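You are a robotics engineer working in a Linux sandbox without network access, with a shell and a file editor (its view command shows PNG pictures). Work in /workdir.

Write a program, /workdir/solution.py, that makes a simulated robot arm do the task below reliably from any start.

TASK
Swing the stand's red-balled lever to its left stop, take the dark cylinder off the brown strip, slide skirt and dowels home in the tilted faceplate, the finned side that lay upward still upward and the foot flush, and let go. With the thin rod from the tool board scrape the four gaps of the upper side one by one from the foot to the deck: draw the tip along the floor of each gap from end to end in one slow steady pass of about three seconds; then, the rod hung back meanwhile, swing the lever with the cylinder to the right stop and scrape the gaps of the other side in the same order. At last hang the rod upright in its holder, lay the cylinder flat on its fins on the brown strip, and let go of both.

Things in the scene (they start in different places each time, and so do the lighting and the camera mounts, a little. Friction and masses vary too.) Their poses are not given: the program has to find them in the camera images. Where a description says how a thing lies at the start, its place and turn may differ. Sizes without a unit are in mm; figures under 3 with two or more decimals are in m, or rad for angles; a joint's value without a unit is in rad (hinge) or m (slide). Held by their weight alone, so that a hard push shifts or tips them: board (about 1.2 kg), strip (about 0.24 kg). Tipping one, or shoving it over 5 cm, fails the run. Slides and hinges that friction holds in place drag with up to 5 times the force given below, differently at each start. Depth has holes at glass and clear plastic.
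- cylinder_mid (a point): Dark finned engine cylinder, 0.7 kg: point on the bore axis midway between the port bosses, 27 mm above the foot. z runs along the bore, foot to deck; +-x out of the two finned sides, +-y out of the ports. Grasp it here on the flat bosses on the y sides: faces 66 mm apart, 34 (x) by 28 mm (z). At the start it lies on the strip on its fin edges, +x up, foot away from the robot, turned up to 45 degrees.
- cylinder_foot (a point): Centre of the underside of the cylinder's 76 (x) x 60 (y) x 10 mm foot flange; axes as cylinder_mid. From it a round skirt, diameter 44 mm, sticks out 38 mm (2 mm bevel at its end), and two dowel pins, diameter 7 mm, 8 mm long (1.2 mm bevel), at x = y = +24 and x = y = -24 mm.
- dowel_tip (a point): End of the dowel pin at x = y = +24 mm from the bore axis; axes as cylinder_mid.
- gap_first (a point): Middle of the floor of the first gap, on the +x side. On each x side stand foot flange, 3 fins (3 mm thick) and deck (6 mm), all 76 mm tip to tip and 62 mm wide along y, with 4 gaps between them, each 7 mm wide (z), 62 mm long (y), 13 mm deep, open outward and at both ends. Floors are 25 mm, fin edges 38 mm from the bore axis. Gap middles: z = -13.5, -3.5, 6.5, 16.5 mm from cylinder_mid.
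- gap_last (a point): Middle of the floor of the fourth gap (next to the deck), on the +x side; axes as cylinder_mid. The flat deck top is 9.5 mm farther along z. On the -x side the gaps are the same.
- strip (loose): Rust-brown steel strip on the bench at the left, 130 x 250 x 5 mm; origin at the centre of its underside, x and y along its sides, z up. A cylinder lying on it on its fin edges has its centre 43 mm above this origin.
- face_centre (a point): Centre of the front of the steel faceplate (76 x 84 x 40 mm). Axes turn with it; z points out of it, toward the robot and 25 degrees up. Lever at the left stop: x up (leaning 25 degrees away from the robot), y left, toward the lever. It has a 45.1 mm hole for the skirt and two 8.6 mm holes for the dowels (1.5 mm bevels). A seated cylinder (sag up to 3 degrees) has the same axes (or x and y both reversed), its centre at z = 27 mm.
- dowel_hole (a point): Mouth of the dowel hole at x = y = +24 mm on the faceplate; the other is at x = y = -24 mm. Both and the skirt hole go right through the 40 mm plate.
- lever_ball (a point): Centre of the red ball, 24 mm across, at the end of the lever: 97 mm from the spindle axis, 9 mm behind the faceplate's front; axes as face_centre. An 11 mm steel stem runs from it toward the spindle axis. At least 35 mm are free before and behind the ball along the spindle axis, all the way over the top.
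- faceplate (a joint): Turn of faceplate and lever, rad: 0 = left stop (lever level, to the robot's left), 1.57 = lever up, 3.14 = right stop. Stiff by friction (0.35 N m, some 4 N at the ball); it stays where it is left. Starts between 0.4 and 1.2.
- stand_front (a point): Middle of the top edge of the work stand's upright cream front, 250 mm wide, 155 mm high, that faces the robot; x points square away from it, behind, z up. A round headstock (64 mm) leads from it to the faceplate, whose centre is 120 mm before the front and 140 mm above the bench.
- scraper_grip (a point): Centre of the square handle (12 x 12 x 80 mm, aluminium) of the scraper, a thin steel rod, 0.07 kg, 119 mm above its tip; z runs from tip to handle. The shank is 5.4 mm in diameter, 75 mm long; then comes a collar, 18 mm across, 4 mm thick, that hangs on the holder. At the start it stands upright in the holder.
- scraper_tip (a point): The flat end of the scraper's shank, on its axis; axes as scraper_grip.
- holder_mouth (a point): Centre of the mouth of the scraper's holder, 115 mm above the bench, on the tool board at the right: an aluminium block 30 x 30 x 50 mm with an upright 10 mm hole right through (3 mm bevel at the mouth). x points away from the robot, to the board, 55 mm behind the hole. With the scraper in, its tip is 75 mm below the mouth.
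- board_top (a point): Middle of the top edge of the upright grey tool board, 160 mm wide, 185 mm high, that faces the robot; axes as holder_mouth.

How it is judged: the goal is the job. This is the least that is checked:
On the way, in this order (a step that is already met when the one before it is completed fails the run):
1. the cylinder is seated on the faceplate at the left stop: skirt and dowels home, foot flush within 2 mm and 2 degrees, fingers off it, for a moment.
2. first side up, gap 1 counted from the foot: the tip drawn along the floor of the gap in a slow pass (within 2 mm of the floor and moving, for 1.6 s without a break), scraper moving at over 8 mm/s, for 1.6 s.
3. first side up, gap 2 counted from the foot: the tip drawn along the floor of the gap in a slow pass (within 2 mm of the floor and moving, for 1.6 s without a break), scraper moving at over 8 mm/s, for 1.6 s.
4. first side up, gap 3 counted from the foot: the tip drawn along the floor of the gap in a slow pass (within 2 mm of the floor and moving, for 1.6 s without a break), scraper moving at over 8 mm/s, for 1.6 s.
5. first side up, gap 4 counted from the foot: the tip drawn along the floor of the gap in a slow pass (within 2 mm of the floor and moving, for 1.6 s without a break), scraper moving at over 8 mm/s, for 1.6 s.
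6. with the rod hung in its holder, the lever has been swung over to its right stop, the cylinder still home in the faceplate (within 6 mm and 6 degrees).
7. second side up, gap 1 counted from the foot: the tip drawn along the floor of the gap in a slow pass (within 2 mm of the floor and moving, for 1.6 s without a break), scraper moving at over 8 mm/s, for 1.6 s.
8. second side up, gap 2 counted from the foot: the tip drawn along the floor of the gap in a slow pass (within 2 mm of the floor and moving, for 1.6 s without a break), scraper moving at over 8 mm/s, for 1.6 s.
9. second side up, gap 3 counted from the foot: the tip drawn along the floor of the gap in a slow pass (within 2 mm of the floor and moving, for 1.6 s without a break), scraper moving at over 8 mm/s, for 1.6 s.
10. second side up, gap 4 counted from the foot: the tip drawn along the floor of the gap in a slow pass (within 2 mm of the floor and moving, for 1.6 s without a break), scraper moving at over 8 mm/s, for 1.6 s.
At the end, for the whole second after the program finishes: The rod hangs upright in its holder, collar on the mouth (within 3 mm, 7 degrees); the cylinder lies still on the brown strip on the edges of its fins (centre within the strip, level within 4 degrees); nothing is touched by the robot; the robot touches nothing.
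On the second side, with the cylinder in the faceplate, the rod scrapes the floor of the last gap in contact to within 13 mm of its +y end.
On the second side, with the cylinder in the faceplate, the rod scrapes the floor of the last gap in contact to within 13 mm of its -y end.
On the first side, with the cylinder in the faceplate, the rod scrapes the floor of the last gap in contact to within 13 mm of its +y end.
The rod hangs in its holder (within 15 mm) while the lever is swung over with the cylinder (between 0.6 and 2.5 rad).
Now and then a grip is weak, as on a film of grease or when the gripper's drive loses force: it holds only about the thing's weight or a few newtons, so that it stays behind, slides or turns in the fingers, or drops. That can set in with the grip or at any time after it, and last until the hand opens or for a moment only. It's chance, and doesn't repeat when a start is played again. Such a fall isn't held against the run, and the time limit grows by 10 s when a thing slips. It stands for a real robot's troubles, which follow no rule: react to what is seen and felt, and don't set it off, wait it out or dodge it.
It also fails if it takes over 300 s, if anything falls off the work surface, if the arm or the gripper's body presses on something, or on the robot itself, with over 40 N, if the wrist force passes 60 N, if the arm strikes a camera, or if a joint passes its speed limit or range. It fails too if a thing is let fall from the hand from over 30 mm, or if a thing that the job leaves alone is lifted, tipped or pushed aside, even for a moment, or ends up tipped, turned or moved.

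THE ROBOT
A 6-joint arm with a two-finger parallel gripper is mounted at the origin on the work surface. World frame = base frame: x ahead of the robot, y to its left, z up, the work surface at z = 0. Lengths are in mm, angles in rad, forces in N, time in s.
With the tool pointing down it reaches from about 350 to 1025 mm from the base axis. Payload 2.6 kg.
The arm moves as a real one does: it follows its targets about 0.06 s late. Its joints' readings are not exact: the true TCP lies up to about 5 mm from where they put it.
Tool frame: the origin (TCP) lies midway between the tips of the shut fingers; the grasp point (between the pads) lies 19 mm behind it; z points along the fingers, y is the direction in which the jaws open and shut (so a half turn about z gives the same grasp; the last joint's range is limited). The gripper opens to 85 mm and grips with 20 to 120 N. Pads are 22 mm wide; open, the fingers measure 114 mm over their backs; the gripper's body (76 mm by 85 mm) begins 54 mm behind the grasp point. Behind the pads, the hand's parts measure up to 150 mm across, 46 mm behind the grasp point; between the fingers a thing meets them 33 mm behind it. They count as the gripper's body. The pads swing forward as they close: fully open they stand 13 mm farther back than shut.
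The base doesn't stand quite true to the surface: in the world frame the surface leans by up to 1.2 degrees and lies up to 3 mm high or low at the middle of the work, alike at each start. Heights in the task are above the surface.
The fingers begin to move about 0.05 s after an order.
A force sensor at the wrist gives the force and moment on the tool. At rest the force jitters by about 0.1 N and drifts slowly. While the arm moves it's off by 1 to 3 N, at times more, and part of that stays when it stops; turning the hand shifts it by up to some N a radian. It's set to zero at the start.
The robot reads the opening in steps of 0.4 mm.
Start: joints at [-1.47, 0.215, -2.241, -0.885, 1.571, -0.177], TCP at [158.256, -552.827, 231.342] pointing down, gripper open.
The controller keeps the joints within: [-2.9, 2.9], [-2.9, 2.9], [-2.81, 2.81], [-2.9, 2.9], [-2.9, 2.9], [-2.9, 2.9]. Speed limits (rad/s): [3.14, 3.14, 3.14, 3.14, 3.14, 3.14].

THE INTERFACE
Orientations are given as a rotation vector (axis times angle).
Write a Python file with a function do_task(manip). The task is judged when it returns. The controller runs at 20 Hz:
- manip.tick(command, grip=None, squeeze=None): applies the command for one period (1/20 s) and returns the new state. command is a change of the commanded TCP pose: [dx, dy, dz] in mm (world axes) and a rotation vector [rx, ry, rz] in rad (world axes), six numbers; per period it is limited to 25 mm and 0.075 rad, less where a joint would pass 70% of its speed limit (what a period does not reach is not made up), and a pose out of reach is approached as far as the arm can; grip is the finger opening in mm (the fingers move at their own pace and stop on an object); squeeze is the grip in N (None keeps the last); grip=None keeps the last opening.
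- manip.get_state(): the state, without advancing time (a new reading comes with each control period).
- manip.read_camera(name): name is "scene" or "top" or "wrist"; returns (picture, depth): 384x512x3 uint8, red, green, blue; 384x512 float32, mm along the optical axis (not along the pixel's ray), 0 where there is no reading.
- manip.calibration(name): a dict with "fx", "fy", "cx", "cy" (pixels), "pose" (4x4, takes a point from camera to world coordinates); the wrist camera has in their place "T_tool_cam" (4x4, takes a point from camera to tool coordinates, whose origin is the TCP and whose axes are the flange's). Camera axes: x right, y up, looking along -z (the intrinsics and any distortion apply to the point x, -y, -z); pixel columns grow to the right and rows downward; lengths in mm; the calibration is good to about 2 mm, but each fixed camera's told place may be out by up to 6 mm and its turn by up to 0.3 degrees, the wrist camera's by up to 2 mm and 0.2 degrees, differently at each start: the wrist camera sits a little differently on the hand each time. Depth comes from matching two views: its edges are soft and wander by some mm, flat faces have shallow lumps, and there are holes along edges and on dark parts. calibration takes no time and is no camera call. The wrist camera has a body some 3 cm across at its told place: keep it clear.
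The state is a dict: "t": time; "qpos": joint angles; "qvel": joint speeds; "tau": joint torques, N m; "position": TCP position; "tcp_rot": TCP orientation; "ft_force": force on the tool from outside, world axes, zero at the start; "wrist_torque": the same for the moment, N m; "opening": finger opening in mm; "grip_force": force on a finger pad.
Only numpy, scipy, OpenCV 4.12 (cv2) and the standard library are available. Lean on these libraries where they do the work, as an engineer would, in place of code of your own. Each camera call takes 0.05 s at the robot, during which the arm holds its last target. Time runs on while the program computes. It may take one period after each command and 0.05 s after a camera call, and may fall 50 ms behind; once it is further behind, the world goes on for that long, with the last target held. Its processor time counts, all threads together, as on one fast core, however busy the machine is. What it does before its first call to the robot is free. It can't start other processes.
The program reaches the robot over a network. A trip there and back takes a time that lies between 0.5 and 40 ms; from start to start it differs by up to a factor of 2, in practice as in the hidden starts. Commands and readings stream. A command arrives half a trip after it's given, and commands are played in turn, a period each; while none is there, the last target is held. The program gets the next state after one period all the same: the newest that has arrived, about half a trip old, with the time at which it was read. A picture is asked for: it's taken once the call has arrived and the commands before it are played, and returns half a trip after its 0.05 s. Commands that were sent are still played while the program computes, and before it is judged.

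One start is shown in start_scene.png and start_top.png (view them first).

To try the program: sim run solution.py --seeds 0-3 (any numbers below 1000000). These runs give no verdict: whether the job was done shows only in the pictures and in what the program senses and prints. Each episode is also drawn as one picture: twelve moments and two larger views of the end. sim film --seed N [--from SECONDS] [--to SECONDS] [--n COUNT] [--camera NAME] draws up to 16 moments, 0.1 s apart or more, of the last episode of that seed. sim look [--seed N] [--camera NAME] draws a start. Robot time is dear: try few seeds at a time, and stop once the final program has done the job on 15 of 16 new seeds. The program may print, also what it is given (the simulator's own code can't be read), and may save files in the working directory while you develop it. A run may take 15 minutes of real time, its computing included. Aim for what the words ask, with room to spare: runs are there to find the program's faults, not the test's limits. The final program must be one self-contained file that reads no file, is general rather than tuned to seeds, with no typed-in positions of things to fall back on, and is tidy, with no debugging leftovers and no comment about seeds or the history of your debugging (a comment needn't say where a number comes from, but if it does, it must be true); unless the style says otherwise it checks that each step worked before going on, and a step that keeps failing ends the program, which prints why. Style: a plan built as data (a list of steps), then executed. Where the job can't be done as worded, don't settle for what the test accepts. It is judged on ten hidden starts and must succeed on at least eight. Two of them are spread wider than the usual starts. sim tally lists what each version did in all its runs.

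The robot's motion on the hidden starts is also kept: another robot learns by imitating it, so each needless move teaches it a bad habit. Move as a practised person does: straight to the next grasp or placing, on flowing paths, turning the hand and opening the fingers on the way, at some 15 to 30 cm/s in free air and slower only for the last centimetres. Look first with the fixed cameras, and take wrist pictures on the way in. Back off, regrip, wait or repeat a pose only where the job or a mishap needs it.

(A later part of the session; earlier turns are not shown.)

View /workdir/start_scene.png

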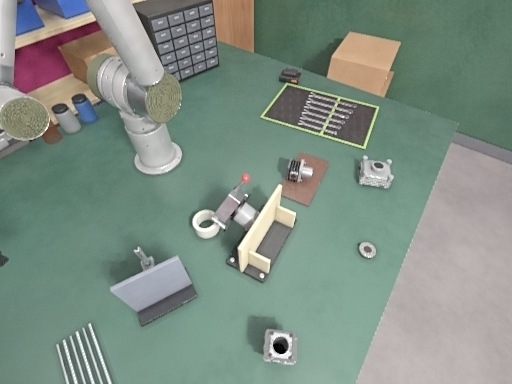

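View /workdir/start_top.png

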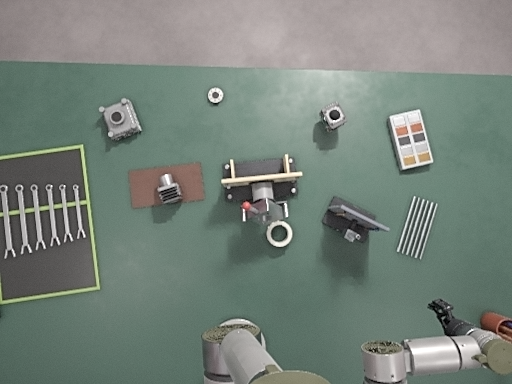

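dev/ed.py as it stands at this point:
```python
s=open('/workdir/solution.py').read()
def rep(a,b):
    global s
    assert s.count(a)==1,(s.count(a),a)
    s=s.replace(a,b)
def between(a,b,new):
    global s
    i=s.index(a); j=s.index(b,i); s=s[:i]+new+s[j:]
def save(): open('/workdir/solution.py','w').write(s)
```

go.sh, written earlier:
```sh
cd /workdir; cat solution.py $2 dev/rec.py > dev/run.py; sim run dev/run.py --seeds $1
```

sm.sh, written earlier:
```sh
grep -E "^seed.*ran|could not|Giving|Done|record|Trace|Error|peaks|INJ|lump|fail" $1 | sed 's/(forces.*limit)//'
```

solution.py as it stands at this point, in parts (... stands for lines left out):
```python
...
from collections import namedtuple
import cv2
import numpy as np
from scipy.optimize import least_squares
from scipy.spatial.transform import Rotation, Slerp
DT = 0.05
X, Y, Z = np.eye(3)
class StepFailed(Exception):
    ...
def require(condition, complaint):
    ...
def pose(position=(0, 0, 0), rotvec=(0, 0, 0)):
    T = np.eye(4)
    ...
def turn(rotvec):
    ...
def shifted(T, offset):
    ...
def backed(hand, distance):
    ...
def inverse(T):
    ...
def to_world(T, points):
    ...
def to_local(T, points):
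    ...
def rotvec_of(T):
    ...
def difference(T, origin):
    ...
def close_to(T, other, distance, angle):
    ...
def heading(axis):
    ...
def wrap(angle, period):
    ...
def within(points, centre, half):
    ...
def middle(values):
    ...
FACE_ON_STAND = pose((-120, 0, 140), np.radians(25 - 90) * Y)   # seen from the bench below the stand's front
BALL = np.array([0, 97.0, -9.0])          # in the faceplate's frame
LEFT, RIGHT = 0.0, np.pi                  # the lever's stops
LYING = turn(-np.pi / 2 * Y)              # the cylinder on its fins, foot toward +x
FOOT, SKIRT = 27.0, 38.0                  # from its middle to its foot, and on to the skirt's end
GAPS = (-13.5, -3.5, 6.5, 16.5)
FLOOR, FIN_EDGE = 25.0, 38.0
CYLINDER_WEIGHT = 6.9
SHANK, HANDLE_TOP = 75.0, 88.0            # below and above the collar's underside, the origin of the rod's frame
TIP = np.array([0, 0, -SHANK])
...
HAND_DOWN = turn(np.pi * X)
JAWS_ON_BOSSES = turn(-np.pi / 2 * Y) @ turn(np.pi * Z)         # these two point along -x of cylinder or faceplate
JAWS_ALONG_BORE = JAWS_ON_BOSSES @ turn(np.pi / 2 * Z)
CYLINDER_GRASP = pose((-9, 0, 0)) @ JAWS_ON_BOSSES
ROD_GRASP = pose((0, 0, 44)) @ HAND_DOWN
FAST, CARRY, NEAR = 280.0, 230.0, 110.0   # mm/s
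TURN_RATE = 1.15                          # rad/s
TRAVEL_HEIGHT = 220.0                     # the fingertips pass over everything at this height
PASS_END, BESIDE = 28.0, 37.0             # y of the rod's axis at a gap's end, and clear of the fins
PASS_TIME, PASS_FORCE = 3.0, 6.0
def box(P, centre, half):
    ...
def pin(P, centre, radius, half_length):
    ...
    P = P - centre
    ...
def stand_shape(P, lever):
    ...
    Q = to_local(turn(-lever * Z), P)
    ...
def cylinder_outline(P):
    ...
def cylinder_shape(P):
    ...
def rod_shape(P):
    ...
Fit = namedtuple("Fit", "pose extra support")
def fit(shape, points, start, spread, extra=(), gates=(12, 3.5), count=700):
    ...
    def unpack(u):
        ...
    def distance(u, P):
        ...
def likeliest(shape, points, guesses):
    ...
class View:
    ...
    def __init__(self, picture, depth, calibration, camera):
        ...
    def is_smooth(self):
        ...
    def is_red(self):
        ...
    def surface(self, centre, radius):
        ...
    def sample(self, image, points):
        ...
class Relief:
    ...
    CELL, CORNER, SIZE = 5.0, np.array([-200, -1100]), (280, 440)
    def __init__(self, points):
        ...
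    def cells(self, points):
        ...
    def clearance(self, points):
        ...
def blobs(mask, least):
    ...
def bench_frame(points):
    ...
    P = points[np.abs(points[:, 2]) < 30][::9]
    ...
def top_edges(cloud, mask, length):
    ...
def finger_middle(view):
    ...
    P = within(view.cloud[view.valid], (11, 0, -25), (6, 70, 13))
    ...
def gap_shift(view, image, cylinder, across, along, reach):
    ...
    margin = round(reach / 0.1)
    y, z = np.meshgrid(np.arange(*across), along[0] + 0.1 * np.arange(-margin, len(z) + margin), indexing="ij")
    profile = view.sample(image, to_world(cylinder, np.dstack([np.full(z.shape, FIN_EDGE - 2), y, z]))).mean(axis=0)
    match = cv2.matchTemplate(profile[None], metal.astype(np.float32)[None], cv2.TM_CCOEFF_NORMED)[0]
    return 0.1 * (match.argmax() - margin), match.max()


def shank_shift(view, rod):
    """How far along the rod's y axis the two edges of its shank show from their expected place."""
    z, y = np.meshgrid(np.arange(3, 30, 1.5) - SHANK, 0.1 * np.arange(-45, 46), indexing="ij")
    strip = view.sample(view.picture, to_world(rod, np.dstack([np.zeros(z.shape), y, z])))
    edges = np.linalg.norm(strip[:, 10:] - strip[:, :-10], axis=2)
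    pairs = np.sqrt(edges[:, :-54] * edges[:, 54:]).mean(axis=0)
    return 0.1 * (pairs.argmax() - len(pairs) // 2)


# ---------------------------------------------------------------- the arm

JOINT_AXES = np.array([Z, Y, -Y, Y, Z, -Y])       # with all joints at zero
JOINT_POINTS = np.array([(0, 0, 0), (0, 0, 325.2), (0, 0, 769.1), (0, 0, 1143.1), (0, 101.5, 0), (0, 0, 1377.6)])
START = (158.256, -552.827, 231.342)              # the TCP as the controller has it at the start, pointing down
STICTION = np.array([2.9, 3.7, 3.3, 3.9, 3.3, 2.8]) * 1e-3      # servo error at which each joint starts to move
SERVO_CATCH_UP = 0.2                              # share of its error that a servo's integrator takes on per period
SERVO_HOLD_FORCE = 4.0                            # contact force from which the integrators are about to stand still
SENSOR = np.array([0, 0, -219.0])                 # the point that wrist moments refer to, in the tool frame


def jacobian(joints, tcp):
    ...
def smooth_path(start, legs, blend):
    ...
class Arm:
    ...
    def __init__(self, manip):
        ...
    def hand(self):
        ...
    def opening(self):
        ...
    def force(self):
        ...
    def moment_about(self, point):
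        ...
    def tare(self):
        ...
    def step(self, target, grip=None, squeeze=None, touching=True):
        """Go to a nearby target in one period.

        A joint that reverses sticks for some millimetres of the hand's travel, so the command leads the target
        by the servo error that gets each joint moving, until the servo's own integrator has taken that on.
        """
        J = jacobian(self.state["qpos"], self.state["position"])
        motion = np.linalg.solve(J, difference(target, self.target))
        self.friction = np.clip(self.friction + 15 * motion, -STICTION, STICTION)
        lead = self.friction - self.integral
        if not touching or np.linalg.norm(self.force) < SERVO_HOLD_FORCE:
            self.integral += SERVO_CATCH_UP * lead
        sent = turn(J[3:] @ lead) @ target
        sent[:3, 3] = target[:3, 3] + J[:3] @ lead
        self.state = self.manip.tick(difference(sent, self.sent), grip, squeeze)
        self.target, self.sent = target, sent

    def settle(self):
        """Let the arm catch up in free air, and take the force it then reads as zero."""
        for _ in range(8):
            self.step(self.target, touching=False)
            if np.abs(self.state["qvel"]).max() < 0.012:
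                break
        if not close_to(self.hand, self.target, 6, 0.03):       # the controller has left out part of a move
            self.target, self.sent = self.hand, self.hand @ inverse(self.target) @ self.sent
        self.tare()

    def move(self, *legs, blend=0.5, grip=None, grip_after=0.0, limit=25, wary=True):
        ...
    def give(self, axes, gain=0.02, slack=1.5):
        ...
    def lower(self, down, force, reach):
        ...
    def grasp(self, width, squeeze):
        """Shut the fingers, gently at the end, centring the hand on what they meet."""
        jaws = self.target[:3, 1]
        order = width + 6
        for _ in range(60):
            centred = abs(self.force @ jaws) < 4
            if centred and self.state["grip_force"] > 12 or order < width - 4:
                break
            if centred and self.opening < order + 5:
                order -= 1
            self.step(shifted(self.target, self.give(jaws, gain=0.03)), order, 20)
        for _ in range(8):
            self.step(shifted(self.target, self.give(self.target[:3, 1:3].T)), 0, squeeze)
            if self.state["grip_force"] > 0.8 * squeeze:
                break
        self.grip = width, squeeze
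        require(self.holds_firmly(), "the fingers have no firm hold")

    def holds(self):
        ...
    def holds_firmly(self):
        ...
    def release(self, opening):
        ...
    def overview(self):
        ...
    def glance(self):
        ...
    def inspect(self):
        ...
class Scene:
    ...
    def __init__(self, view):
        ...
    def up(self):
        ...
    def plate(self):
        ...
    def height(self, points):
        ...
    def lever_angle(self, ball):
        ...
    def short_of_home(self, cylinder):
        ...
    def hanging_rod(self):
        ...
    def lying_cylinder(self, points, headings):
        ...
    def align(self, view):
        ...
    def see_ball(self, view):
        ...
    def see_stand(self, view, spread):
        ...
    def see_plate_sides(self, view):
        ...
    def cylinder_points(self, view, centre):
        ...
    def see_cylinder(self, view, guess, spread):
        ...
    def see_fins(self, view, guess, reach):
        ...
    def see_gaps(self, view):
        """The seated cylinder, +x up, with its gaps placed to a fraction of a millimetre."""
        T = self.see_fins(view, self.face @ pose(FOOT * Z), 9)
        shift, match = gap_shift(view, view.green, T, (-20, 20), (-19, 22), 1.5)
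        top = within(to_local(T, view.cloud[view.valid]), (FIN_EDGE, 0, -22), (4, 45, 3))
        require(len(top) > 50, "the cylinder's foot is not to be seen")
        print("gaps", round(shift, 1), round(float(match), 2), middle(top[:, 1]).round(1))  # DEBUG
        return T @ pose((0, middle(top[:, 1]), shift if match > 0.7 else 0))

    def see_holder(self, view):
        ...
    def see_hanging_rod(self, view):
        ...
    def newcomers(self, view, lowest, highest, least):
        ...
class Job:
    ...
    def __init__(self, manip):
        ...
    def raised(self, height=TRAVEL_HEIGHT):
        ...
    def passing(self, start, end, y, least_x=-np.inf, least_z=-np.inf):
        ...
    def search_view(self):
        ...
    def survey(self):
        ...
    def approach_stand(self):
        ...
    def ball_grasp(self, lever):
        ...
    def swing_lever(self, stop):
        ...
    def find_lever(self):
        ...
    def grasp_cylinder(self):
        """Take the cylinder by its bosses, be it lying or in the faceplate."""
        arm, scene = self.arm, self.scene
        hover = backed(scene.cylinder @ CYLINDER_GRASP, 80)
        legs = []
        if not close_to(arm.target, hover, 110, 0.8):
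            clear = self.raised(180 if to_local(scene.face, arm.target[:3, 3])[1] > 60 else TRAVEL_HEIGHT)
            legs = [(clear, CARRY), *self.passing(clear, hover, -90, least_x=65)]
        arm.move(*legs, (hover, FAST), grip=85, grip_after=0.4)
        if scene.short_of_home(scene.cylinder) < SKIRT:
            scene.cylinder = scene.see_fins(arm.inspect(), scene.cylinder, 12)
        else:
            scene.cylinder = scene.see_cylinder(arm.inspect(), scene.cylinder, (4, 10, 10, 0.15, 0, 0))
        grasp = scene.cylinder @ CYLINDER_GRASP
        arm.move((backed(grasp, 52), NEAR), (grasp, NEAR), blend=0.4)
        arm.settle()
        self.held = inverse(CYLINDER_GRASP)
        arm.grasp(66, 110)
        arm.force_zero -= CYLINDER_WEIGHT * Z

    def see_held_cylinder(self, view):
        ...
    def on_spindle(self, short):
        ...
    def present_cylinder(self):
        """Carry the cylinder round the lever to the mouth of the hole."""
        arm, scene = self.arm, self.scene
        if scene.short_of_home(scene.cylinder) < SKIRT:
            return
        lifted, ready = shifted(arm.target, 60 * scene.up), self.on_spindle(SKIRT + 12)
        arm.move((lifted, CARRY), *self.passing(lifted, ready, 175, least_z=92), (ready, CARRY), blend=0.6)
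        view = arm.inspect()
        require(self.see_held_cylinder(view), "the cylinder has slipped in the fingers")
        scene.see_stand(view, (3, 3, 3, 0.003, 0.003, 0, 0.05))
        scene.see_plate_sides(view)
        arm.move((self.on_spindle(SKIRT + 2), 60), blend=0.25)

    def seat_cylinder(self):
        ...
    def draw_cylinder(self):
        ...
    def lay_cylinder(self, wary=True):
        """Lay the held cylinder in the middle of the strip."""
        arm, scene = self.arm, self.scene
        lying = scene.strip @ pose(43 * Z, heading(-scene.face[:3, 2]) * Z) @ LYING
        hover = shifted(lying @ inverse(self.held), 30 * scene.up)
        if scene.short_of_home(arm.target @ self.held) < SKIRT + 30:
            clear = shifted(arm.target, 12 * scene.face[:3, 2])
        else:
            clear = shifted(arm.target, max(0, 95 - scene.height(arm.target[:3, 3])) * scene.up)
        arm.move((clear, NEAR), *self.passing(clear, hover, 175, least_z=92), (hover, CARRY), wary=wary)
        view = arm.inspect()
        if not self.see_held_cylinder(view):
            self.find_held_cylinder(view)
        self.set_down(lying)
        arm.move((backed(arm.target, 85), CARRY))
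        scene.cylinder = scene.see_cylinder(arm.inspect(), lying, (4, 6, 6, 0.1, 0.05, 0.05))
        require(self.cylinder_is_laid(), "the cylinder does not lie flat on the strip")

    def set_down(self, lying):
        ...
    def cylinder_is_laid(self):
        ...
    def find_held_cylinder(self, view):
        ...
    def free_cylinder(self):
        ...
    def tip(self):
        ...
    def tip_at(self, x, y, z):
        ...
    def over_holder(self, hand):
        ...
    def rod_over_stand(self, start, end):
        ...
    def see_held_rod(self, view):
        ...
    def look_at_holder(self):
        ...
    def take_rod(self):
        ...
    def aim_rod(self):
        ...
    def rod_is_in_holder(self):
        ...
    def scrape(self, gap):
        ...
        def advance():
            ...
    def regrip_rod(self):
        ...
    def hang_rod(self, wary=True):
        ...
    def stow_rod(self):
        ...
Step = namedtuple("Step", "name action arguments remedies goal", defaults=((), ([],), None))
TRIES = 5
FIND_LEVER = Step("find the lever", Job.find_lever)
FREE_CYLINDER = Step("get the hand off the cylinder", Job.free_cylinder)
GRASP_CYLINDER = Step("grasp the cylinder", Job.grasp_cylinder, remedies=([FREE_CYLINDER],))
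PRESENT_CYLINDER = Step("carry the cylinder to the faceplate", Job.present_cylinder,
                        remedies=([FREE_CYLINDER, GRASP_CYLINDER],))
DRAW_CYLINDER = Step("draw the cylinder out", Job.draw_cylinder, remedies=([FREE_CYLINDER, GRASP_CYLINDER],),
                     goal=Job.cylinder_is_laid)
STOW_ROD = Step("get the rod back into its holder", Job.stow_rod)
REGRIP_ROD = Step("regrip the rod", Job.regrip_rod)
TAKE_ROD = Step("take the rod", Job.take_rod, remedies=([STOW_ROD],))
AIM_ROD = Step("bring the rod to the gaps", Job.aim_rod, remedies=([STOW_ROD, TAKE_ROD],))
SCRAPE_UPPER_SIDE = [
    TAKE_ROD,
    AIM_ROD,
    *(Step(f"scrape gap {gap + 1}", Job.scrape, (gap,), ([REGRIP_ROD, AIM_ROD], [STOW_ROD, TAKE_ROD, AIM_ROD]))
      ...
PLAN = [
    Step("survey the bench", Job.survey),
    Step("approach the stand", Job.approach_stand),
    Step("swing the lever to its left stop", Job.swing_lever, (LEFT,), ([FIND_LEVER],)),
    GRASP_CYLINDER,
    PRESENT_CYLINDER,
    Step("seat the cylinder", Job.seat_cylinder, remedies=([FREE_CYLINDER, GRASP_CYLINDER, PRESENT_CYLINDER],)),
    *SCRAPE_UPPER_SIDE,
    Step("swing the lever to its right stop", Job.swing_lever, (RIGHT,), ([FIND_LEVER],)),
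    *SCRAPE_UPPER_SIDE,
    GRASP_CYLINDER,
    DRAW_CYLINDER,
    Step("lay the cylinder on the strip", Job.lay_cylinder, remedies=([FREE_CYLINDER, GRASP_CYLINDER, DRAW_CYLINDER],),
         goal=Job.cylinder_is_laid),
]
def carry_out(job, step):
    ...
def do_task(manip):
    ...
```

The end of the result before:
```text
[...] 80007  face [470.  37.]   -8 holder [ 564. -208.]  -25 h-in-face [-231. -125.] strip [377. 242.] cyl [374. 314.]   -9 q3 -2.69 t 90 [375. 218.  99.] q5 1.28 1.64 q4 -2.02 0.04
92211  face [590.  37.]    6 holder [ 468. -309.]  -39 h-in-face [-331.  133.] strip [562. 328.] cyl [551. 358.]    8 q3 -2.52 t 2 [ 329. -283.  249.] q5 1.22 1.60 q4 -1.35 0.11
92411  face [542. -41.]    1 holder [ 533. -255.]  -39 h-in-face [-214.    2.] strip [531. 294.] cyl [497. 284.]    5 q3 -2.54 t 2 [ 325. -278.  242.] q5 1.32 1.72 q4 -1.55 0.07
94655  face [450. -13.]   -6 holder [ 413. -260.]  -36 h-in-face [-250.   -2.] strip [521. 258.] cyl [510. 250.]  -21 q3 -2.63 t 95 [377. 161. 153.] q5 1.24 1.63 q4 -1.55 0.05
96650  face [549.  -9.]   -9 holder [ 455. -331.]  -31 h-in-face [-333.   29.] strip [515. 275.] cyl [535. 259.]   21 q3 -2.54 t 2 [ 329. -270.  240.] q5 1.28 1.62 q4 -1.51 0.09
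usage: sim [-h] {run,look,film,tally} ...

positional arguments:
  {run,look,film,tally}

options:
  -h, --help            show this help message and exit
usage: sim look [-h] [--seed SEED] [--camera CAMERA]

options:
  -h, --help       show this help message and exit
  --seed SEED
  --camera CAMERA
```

```bash
cd /workdir/dev && cat > t6.py <<'E'
import sys,pickle,re,glob; sys.path.insert(0,'..')
from solution import *
np.set_printoptions(precision=2,suppress=True,linewidth=200)
ims=[]
for f in sorted(glob.glob('../data/r*.pkl')):
    d=pickle.load(open(f,'rb')); p=d['pics'][0]
    v=View(*p[1],p[2],p[2]['pose']); sc=Scene(v); ims.append(p[1][0])
    h=sc.height(v.cloud); im=p[1][0].astype(float)
    def col(m): c=np.median(im[m],axis=0); return '%3.0f r/b %.2f g/b %.2f r/g %.2f'%(c[1],c[0]/c[2],c[1]/c[2],c[0]/c[1])
    S=to_local(sc.strip,v.cloud); F=to_local(sc.face@inverse(FACE_ON_STAND),v.cloud)
    print(f[9:-4].ljust(6),'bench',col(v.valid&(abs(h)<2)),'| strip',col(v.valid&(abs(h-5)<4)&(np.hypot(S[...,0],S[...,1])<62)),'| front',col(v.valid&(abs(h-152)<8)&(abs(F[...,0]-6)<8)&(abs(F[...,1])<120)))
im=np.vstack([np.hstack(ims[i*4:i*4+4]) for i in range(3)])
cv2.imwrite('../pics/a.png',im[...,::-1])
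E
python3 t6.py
```

View /workdir/pics/a.png

```text
13974  bench 128 r/b 0.93 g/b 1.11 r/g 0.84 | strip 105 r/b 1.32 g/b 1.09 r/g 1.21 | front 199 r/b 1.18 g/b 1.12 r/g 1.05
149    bench 114 r/b 0.92 g/b 1.11 r/g 0.83 | strip  87 r/b 1.38 g/b 1.10 r/g 1.25 | front 200 r/b 1.18 g/b 1.12 r/g 1.05
17862  bench 131 r/b 0.92 g/b 1.10 r/g 0.83 | strip  90 r/b 1.44 g/b 1.12 r/g 1.28 | front 231 r/b 1.17 g/b 1.13 r/g 1.04
32029  bench 128 r/b 0.94 g/b 1.12 r/g 0.84 | strip 118 r/b 1.35 g/b 1.10 r/g 1.22 | front 229 r/b 1.18 g/b 1.13 r/g 1.04
32162  bench 108 r/b 0.92 g/b 1.11 r/g 0.82 | strip 116 r/b 1.28 g/b 1.07 r/g 1.19 | front 209 r/b 1.19 g/b 1.12 r/g 1.06
34994  bench 118 r/b 0.90 g/b 1.12 r/g 0.81 | strip  71 r/b 1.39 g/b 1.11 r/g 1.25 | front 222 r/b 1.18 g/b 1.13 r/g 1.04
40664  bench 131 r/b 0.92 g/b 1.11 r/g 0.82 | strip  93 r/b 1.31 g/b 1.08 r/g 1.21 | front 242 r/b 1.18 g/b 1.12 r/g 1.05
42009  bench 124 r/b 0.90 g/b 1.10 r/g 0.82 | strip 103 r/b 1.38 g/b 1.10 r/g 1.26 | front 233 r/b 1.16 g/b 1.11 r/g 1.05
54055  bench 116 r/b 0.90 g/b 1.10 r/g 0.82 | strip 143 r/b 1.18 g/b 1.05 r/g 1.12 | front 208 r/b 1.18 g/b 1.13 r/g 1.05
54443  bench 116 r/b 0.92 g/b 1.09 r/g 0.84 | strip 131 r/b 1.16 g/b 1.05 r/g 1.11 | front 213 r/b 1.17 g/b 1.12 r/g 1.04
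54918  bench 126 r/b 0.90 g/b 1.12 r/g 0.81 | strip  92 r/b 1.40 g/b 1.10 r/g 1.28 | front 237 r/b 1.18 g/b 1.12 r/g 1.05
60651  bench 117 r/b 0.92 g/b 1.10 r/g 0.83 | strip 107 r/b 1.37 g/b 1.10 r/g 1.24 | front 216 r/b 1.19 g/b 1.12 r/g 1.06
62672  bench 131 r/b 0.92 g/b 1.12 r/g 0.82 | strip 108 r/b 1.42 g/b 1.11 r/g 1.27 | front 246 r/b 1.16 g/b 1.12 r/g 1.04
68391  bench 121 r/b 0.91 g/b 1.10 r/g 0.83 | strip 131 r/b 1.23 g/b 1.06 r/g 1.16 | front 213 r/b 1.19 g/b 1.13 r/g 1.05
70482  bench 130 r/b 0.91 g/b 1.11 r/g 0.82 | strip 114 r/b 1.44 g/b 1.12 r/g 1.29 | front 202 r/b 1.20 g/b 1.13 r/g 1.06
80007  bench 109 r/b 0.92 g/b 1.10 r/g 0.83 | strip 103 r/b 1.34 g/b 1.08 r/g 1.23 | front 211 r/b 1.17 g/b 1.11 r/g 1.05
92211  bench 109 r/b 0.90 g/b 1.10 r/g 0.82 | strip  98 r/b 1.32 g/b 1.08 r/g 1.22 | front 212 r/b 1.18 g/b 1.12 r/g 1.05
92411  bench 122 r/b 0.92 g/b 1.12 r/g 0.82 | strip 132 r/b 1.26 g/b 1.06 r/g 1.18 | front 208 r/b 1.15 g/b 1.12 r/g 1.03
94655  bench 126 r/b 0.91 g/b 1.10 r/g 0.83 | strip  82 r/b 1.34 g/b 1.08 r/g 1.24 | front 229 r/b 1.17 g/b 1.11 r/g 1.05
96650  bench 139 r/b 0.93 g/b 1.12 r/g 0.83 | strip 102 r/b 1.41 g/b 1.12 r/g 1.25 | front 249 r/b 1.16 g/b 1.14 r/g 1.02
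```

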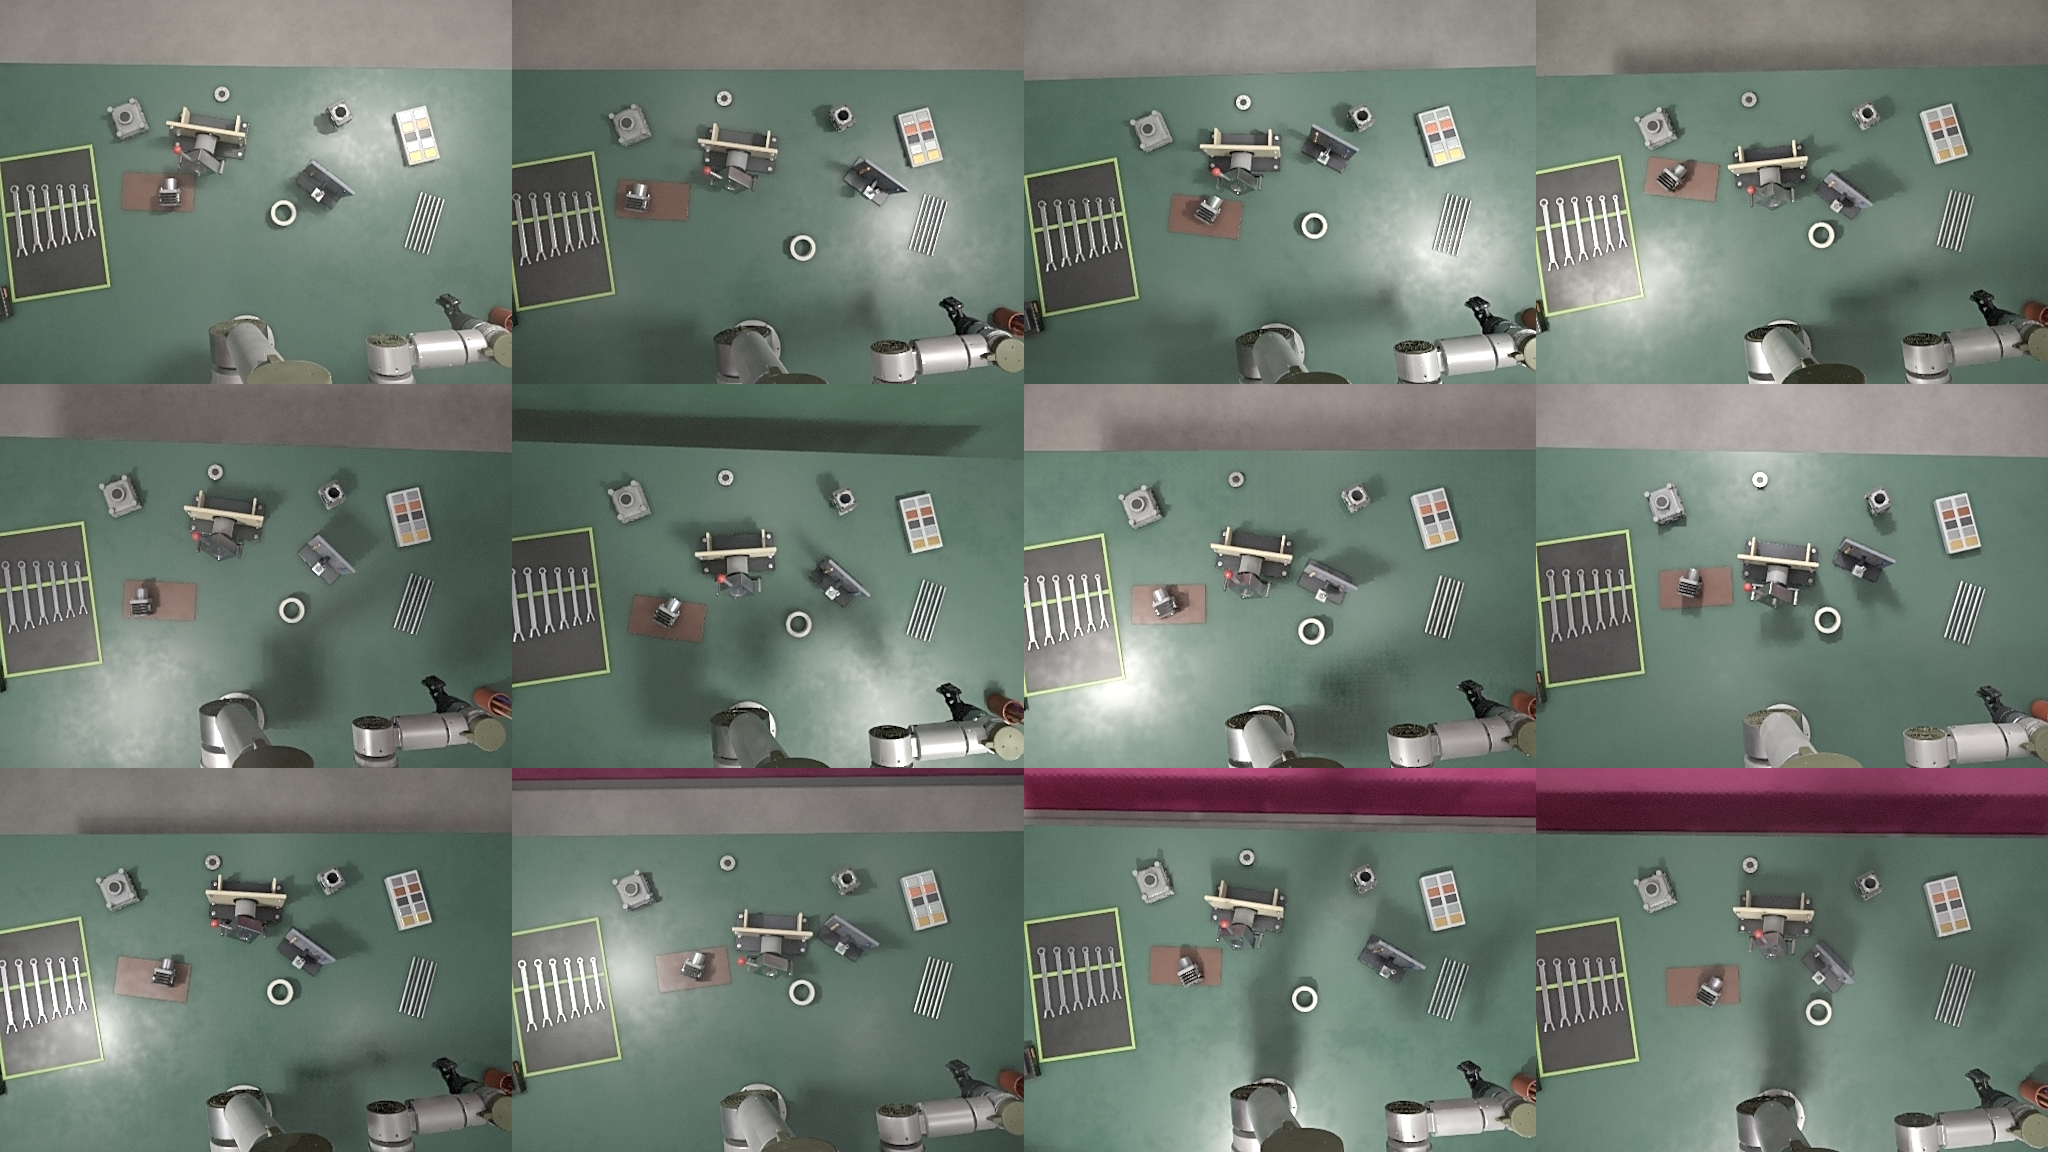

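```bash
cd /workdir && time sim look --seed 500 --camera top; ls -lt pics | head -4; python3 -c "
import cv2,glob,os
f=max(glob.glob('pics/*')+glob.glob('*.png'),key=os.path.getmtime); print(f,cv2.imread(f).shape)"
```

```text
picture: /workdir/pics/look_1.png
total 87300
-rw-r--r-- 1 agent agent  258782 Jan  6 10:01 look_1.png
-rw-r--r-- 1 agent agent 3770450 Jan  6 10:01 a.png
-rw-r--r-- 1 agent agent 1906605 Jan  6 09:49 film_56_19.png
pics/look_1.png (384, 512, 3)

real	0m3.004s
user	0m0.039s
sys	0m0.000s
```

```bash
cd /workdir && mkdir -p data/look && for s in $(seq 500 579); do f=$(sim look --seed $s --camera top | awk '{print $2}'); mv $f data/look/$s.png; done; python3 - <<'E'
import cv2,glob,numpy as np
R=[]
for f in sorted(glob.glob('data/look/*.png')):
    im=cv2.imread(f); b,g,r=im.astype(float).transpose(2,0,1)
    m=((r>1.05*g)&(r>1.05*b))[130:290,85:260].astype(np.uint8)
    n,l,st,_=cv2.connectedComponentsWithStats(m)
    cream=((r>1.06*b)&(g>1.04*b)&(r<1.3*g)&(g>150))[85:200,140:330]
    R.append((st[1:,4].max(),cream.sum(),f,im))
print(sorted(x[0] for x in R)); print(sorted(x[1] for x in R))
ims=[x[3][60:300,60:420] for x in sorted(R,key=lambda x:x[0])[:6]+sorted(R,key=lambda x:x[1])[:6]]
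cv2.imwrite('pics/a.png',np.vstack([np.hstack(ims[i*3:i*3+3]) for i in range(4)]))
E
```

View /workdir/pics/a.png

```text
[np.int32(2022), np.int32(2027), np.int32(2103), np.int32(2106), np.int32(2118), np.int32(2121), np.int32(2147), np.int32(2153), np.int32(2156), np.int32(2167), np.int32(2177), np.int32(2184), np.int32(2190), np.int32(2199), np.int32(2205), np.int32(2209), np.int32(2211), np.int32(2219), np.int32(2222), np.int32(2231), np.int32(2233), np.int32(2234), np.int32(2235), np.int32(2235), np.int32(2247), np.int32(2247), np.int32(2249), np.int32(2253), np.int32(2254), np.int32(2258), np.int32(2263), np.int32(2268), np.int32(2269), np.int32(2270), np.int32(2274), np.int32(2278), np.int32(2285), np.int32(2288), np.int32(2290), np.int32(2291), np.int32(2295), np.int32(2305), np.int32(2310), np.int32(2311), np.int32(2314), np.int32(2316), np.int32(2321), np.int32(2327), np.int32(2331), np.int32(2333), np.int32(2336), np.int32(2336), np.int32(2337), np.int32(2351), np.int32(2356), np.int32(2362), np.int32(2369), np.int32(2369), np.int32(2374), np.int32(2376), np.int32(2377), np.int32(2379), np.int32(2382), np.int32(2392), np.int32(2395), np.int32(2397), np.int32(2406), np.int32(2413), np.int32(2416), np.int32(2417), np.int32(2425), np.int32(2427), np.int32(2429), np.int32(2448), np.int32(2455), np.int32(2464), np.int32(2480), np.int32(2484), np.int32(2484), np.int32(2575)]
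[np.int64(416), np.int64(430), np.int64(433), np.int64(443), np.int64(446), np.int64(447), np.int64(451), np.int64(453), np.int64(458), np.int64(459), np.int64(459), np.int64(459), np.int64(460), np.int64(460), np.int64(465), np.int64(467), np.int64(471), np.int64(471), np.int64(471), np.int64(475), np.int64(476), np.int64(479), np.int64(483), np.int64(483), np.int64(484), np.int64(485), np.int64(486), np.int64(487), np.int64(489), np.int64(490), np.int64(492), np.int64(494), np.int64(494), np.int64(499), np.int64(500), np.int64(501), np.int64(503), np.int64(503), np.int64(506), np.int64(508), np.int64(508), np.int64(510), np.int64(510), np.int64(514), np.int64(517), np.int64(517), np.int64(521), np.int64(531), np.int64(532), np.int64(534), np.int64(536), np.int64(540), np.int64(541), np.int64(552), np.int64(553), np.int64(563), np.int64(569), np.int64(582), np.int64(587), np.int64(591), np.int64(614), np.int64(640), np.int64(674), np.int64(682), np.int64(722), np.int64(732), np.int64(744), np.int64(757), np.int64(766), np.int64(781), np.int64(819), np.int64(831), np.int64(842), np.int64(844), np.int64(850), np.int64(861), np.int64(880), np.int64(893), np.int64(953), np.int64(1261)]
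```

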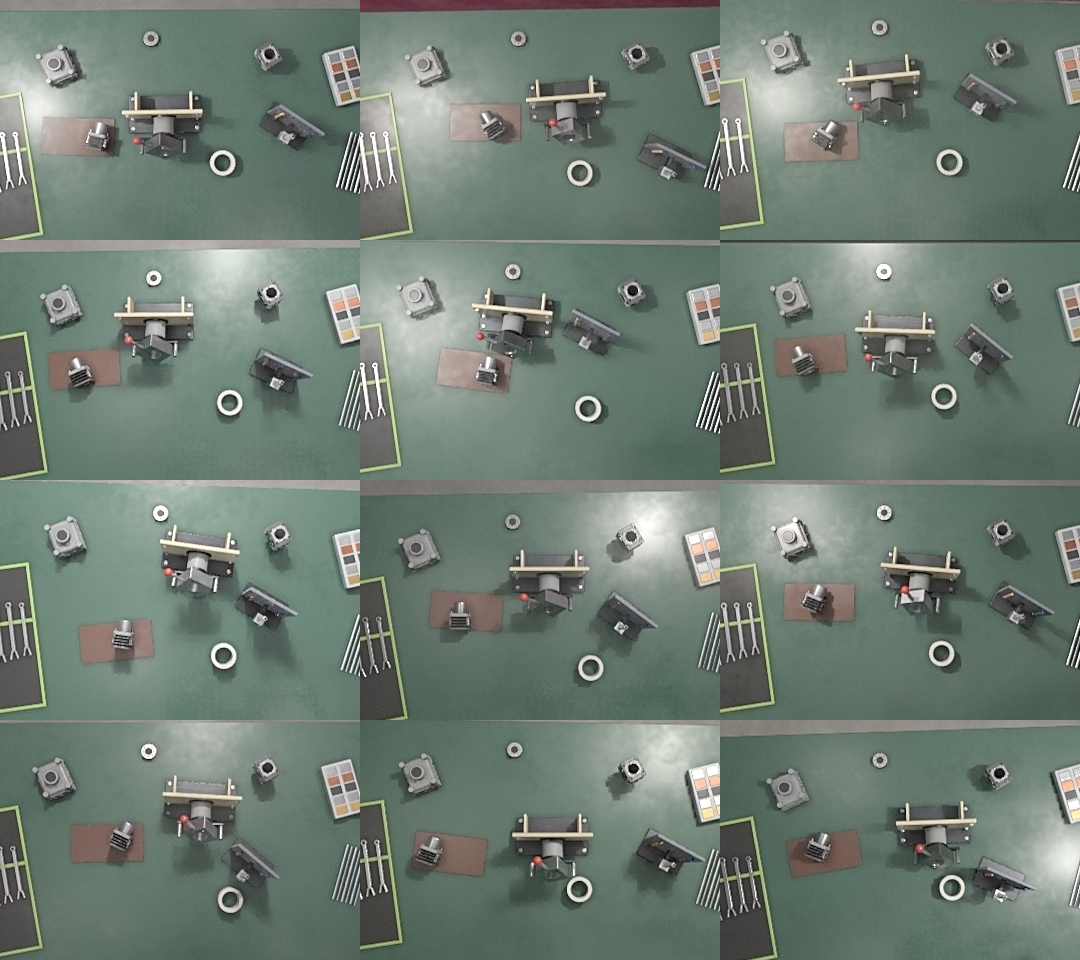

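```bash
cd /workdir && python3 - <<'E'
import cv2,glob,numpy as np
ims=[]
for f in sorted(glob.glob('data/look/*.png')):
    im=cv2.imread(f)[90:270,100:380].copy(); cv2.putText(im,f[-7:-4],(2,175),0,0.6,(0,255,255),2); ims.append(cv2.resize(im,(245,158),interpolation=cv2.INTER_AREA))
cv2.imwrite('pics/a.png',np.vstack([np.hstack(ims[i*8:i*8+8]) for i in range(10)]))
E
```

View /workdir/pics/a.png

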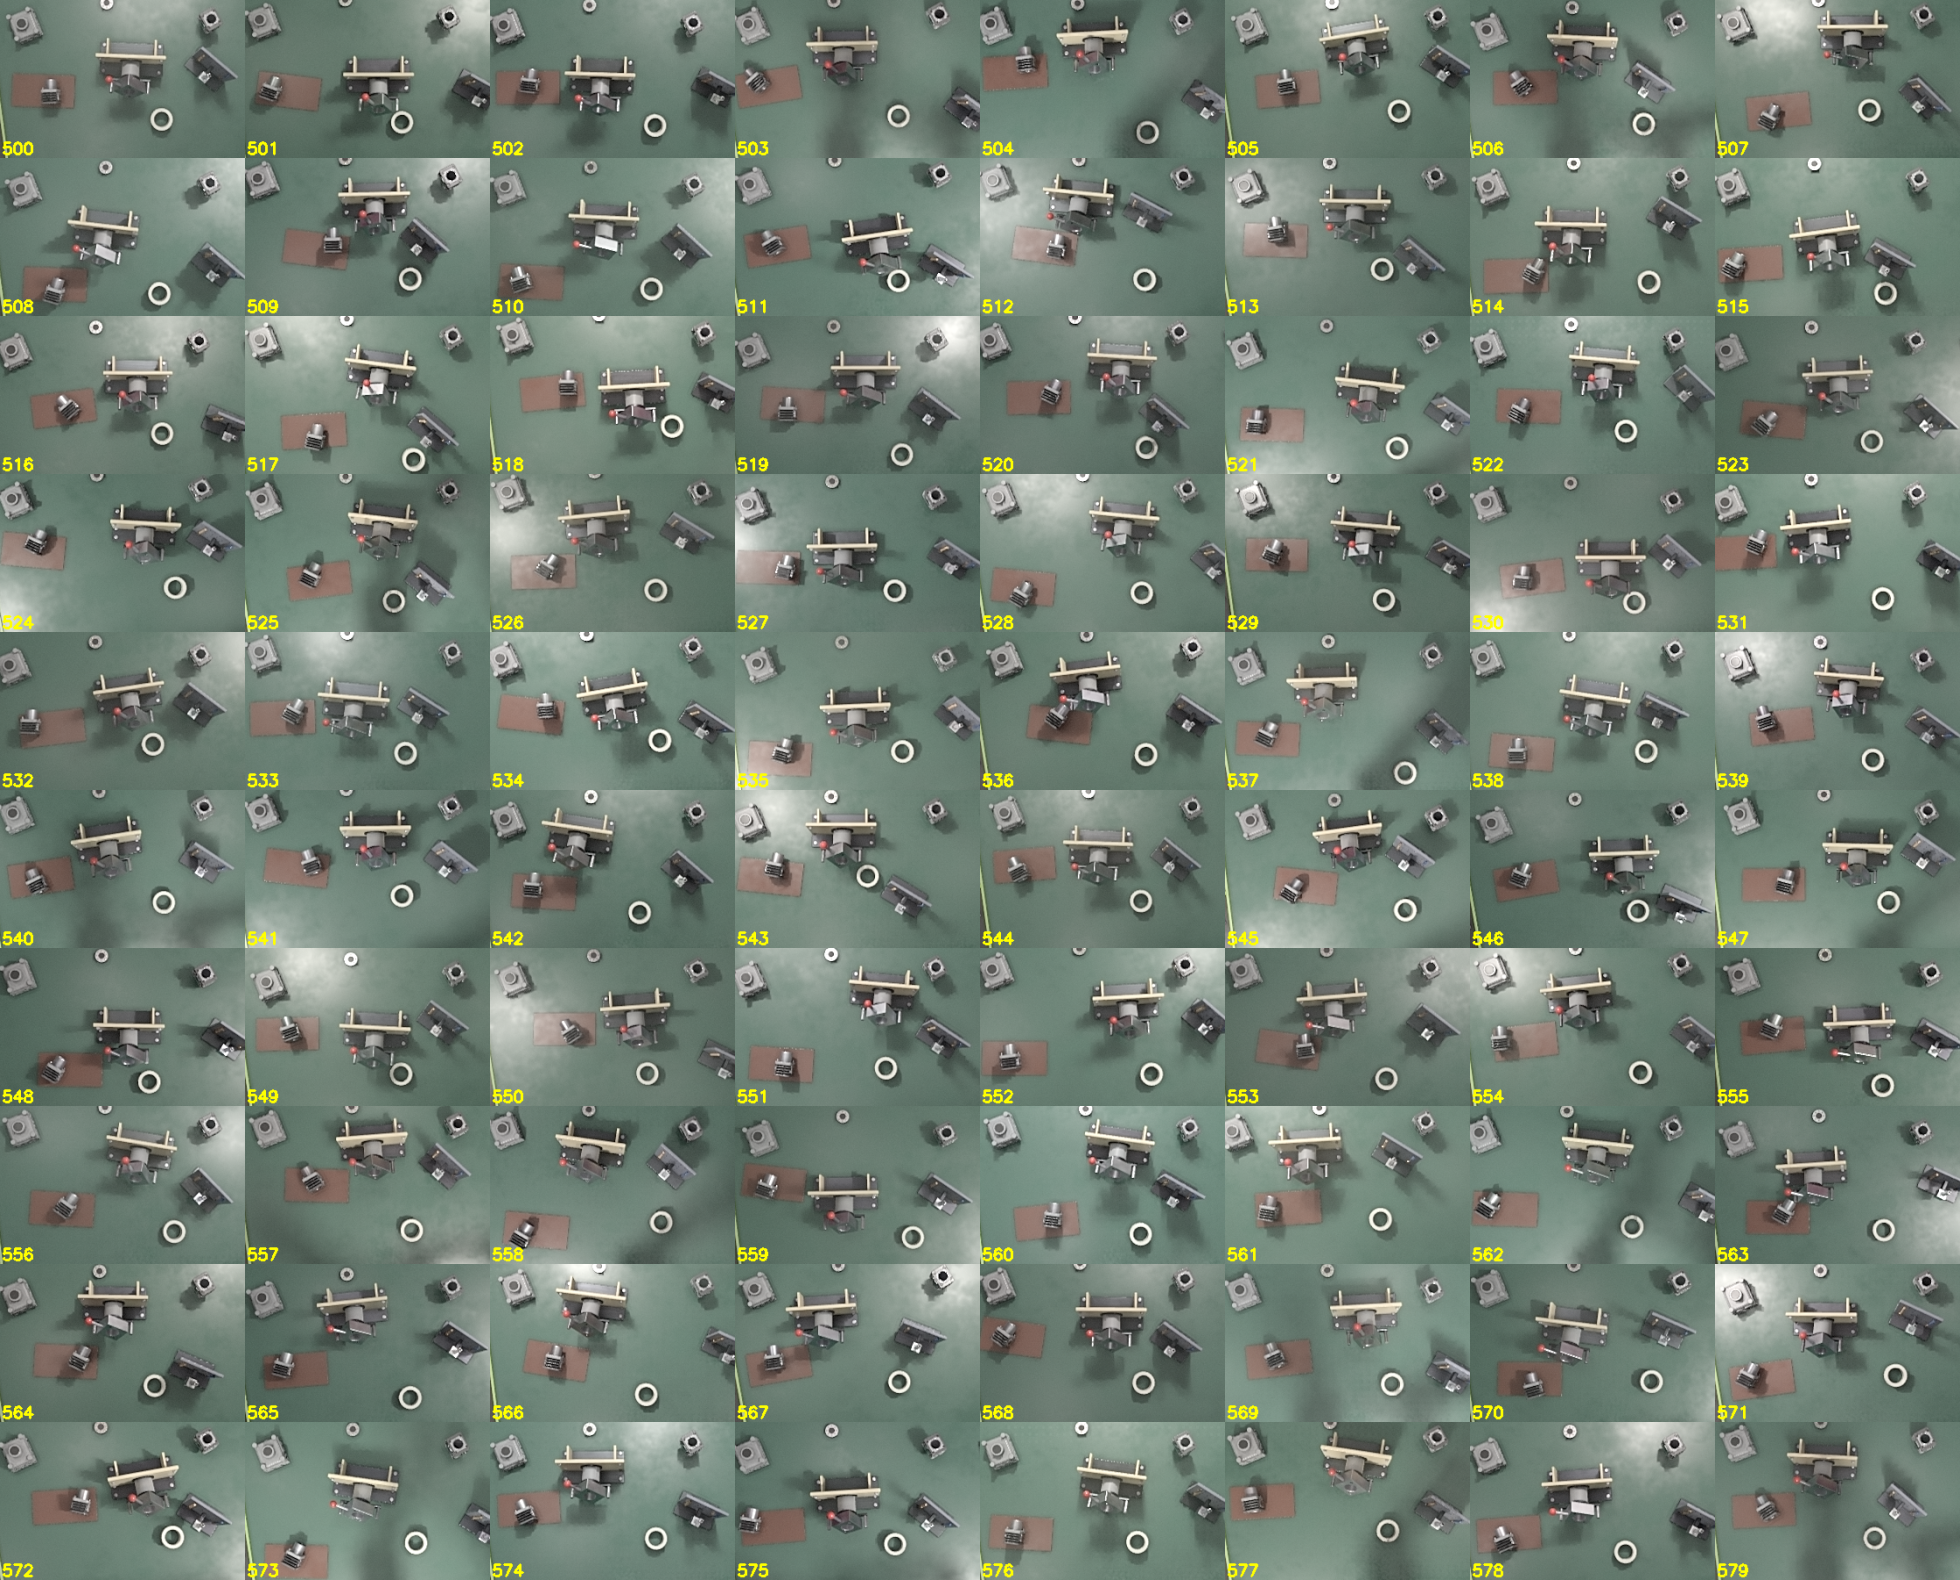

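```bash
cd /workdir/dev && python3 - <<'E'
from ed import *
rep('''        for _ in range(8):
            self.step(shifted(self.target, self.give(self.target[:3, 1:3].T)), 0, squeeze)
            if self.state["grip_force"] > 0.8 * squeeze:
''','''        for rising in range(35, 300, 17):         # the pads swing forward as they tighten: let the hand yield
            self.step(shifted(self.target, self.give(self.target[:3, 1:3].T, gain=0.03)), 0, min(rising, squeeze))
            if self.state["grip_force"] > 0.8 * squeeze:
''')
rep('''        shift, match = gap_shift(view, view.green, T, (-20, 20), (-19, 22), 1.5)
        top = within(to_local(T, view.cloud[view.valid]), (FIN_EDGE, 0, -22), (4, 45, 3))
        require(len(top) > 50, "the cylinder's foot is not to be seen")
        print("gaps", round(shift, 1), round(float(match), 2), middle(top[:, 1]).round(1))  # DEBUG
        return T @ pose((0, middle(top[:, 1]), shift if match > 0.7 else 0))
''','''        shift, match = gap_shift(view, view.green, T, (-20, 20), (-19, 22), 1.5)
        print("gaps", round(shift, 1), round(float(match), 2), 0)  # DEBUG
        return centred_on_foot(view, T) @ pose((shift if match > 0.7 else 0) * Z)
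''')
rep('''def shank_shift(''','''def centred_on_foot(view, cylinder):
    """The cylinder, +x up, moved along its y to the middle of its foot's upper edge."""
    top = within(to_local(cylinder, view.cloud[view.valid]), (FIN_EDGE, 0, -22), (4, 45, 3))
    require(len(top) > 50, "the cylinder's foot is not to be seen")
    return cylinder @ pose(middle(top[:, 1]) * Y)


def shank_shift(''')
rep('''        if scene.short_of_home(scene.cylinder) < SKIRT:
            scene.cylinder = scene.see_fins(arm.inspect(), scene.cylinder, 12)
        else:
            scene.cylinder = scene.see_cylinder(arm.inspect(), scene.cylinder, (4, 10, 10, 0.15, 0, 0))
''','''        view = arm.inspect()
        if scene.short_of_home(scene.cylinder) < SKIRT:
            scene.cylinder = centred_on_foot(view, scene.see_fins(view, scene.cylinder, 12))
        else:
            scene.cylinder = scene.see_cylinder(view, scene.cylinder, (4, 10, 10, 0.15, 0, 0))
''')
rep('''        motion = np.linalg.solve(J, difference(target, self.target))
''','''        elbow = np.linalg.inv(J)[2]
        excess = ELBOW_FOLDED - self.state["qpos"][2] - elbow @ difference(target, self.hand)
        if excess > 0:                            # too near the base: go round
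            target = shifted(target, excess * elbow[:3] / (elbow[:3] @ elbow[:3]))
        motion = np.linalg.solve(J, difference(target, self.target))
''')
rep('''STICTION = ''','''ELBOW_FOLDED = -2.79                              # just short of the third joint's limit
STICTION = ''')
save()
E
python3 - <<'E'
import pickle,numpy as np
np.set_printoptions(precision=2,suppress=True)
d=pickle.load(open('/workdir/data/r149.pkl','rb')); print(d['pics'][1][2]['T_tool_cam'])
import sys; sys.path.insert(0,'/workdir'); from solution import *
print(LYING@CYLINDER_GRASP)
E
bash go.sh 536,553,563 > out.txt 2>&1; bash sm.sh out.txt; head -3 out.txt
```

```text
[[   0.      0.94    0.33   84.15]
 [   1.     -0.     -0.     12.9 ]
 [  -0.      0.33   -0.94 -144.13]
 [   0.      0.      0.      1.  ]]
[[ 1.  0. -0. -0.]
 [ 0. -1.  0.  0.]
 [-0. -0. -1. -9.]
 [ 0.  0.  0.  1.]]
  peaks : {'wrist_N': 44.0, 'joint_speed': 0.47}
    12.5 s, could not carry the cylinder to the faceplate: the hand ran into something
  peaks : {'wrist_N': 62.82, 'joint_speed': 0.64}
    12.8 s, could not carry the cylinder to the faceplate: the hand ran into something
  peaks : {'wrist_N': 36.74, 'joint_speed': 0.55}
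    12.7 s, could not carry the cylinder to the faceplate: the hand ran into something
    13.8 s, could not get the hand off the cylinder: the hand ran into something
seed 536: stopped at 13.40 s: the arm or the gripper's body pressed on something with over 40 N (gripper body on faceplate_c37) (13.4 s, 0.39 s of it while the program computed)
  peaks (forces smoothed over 0.04 s; joint_speed as a share of its limit): {'wrist_N': 44.0, 'joint_speed': 0.47}
  printed:
```

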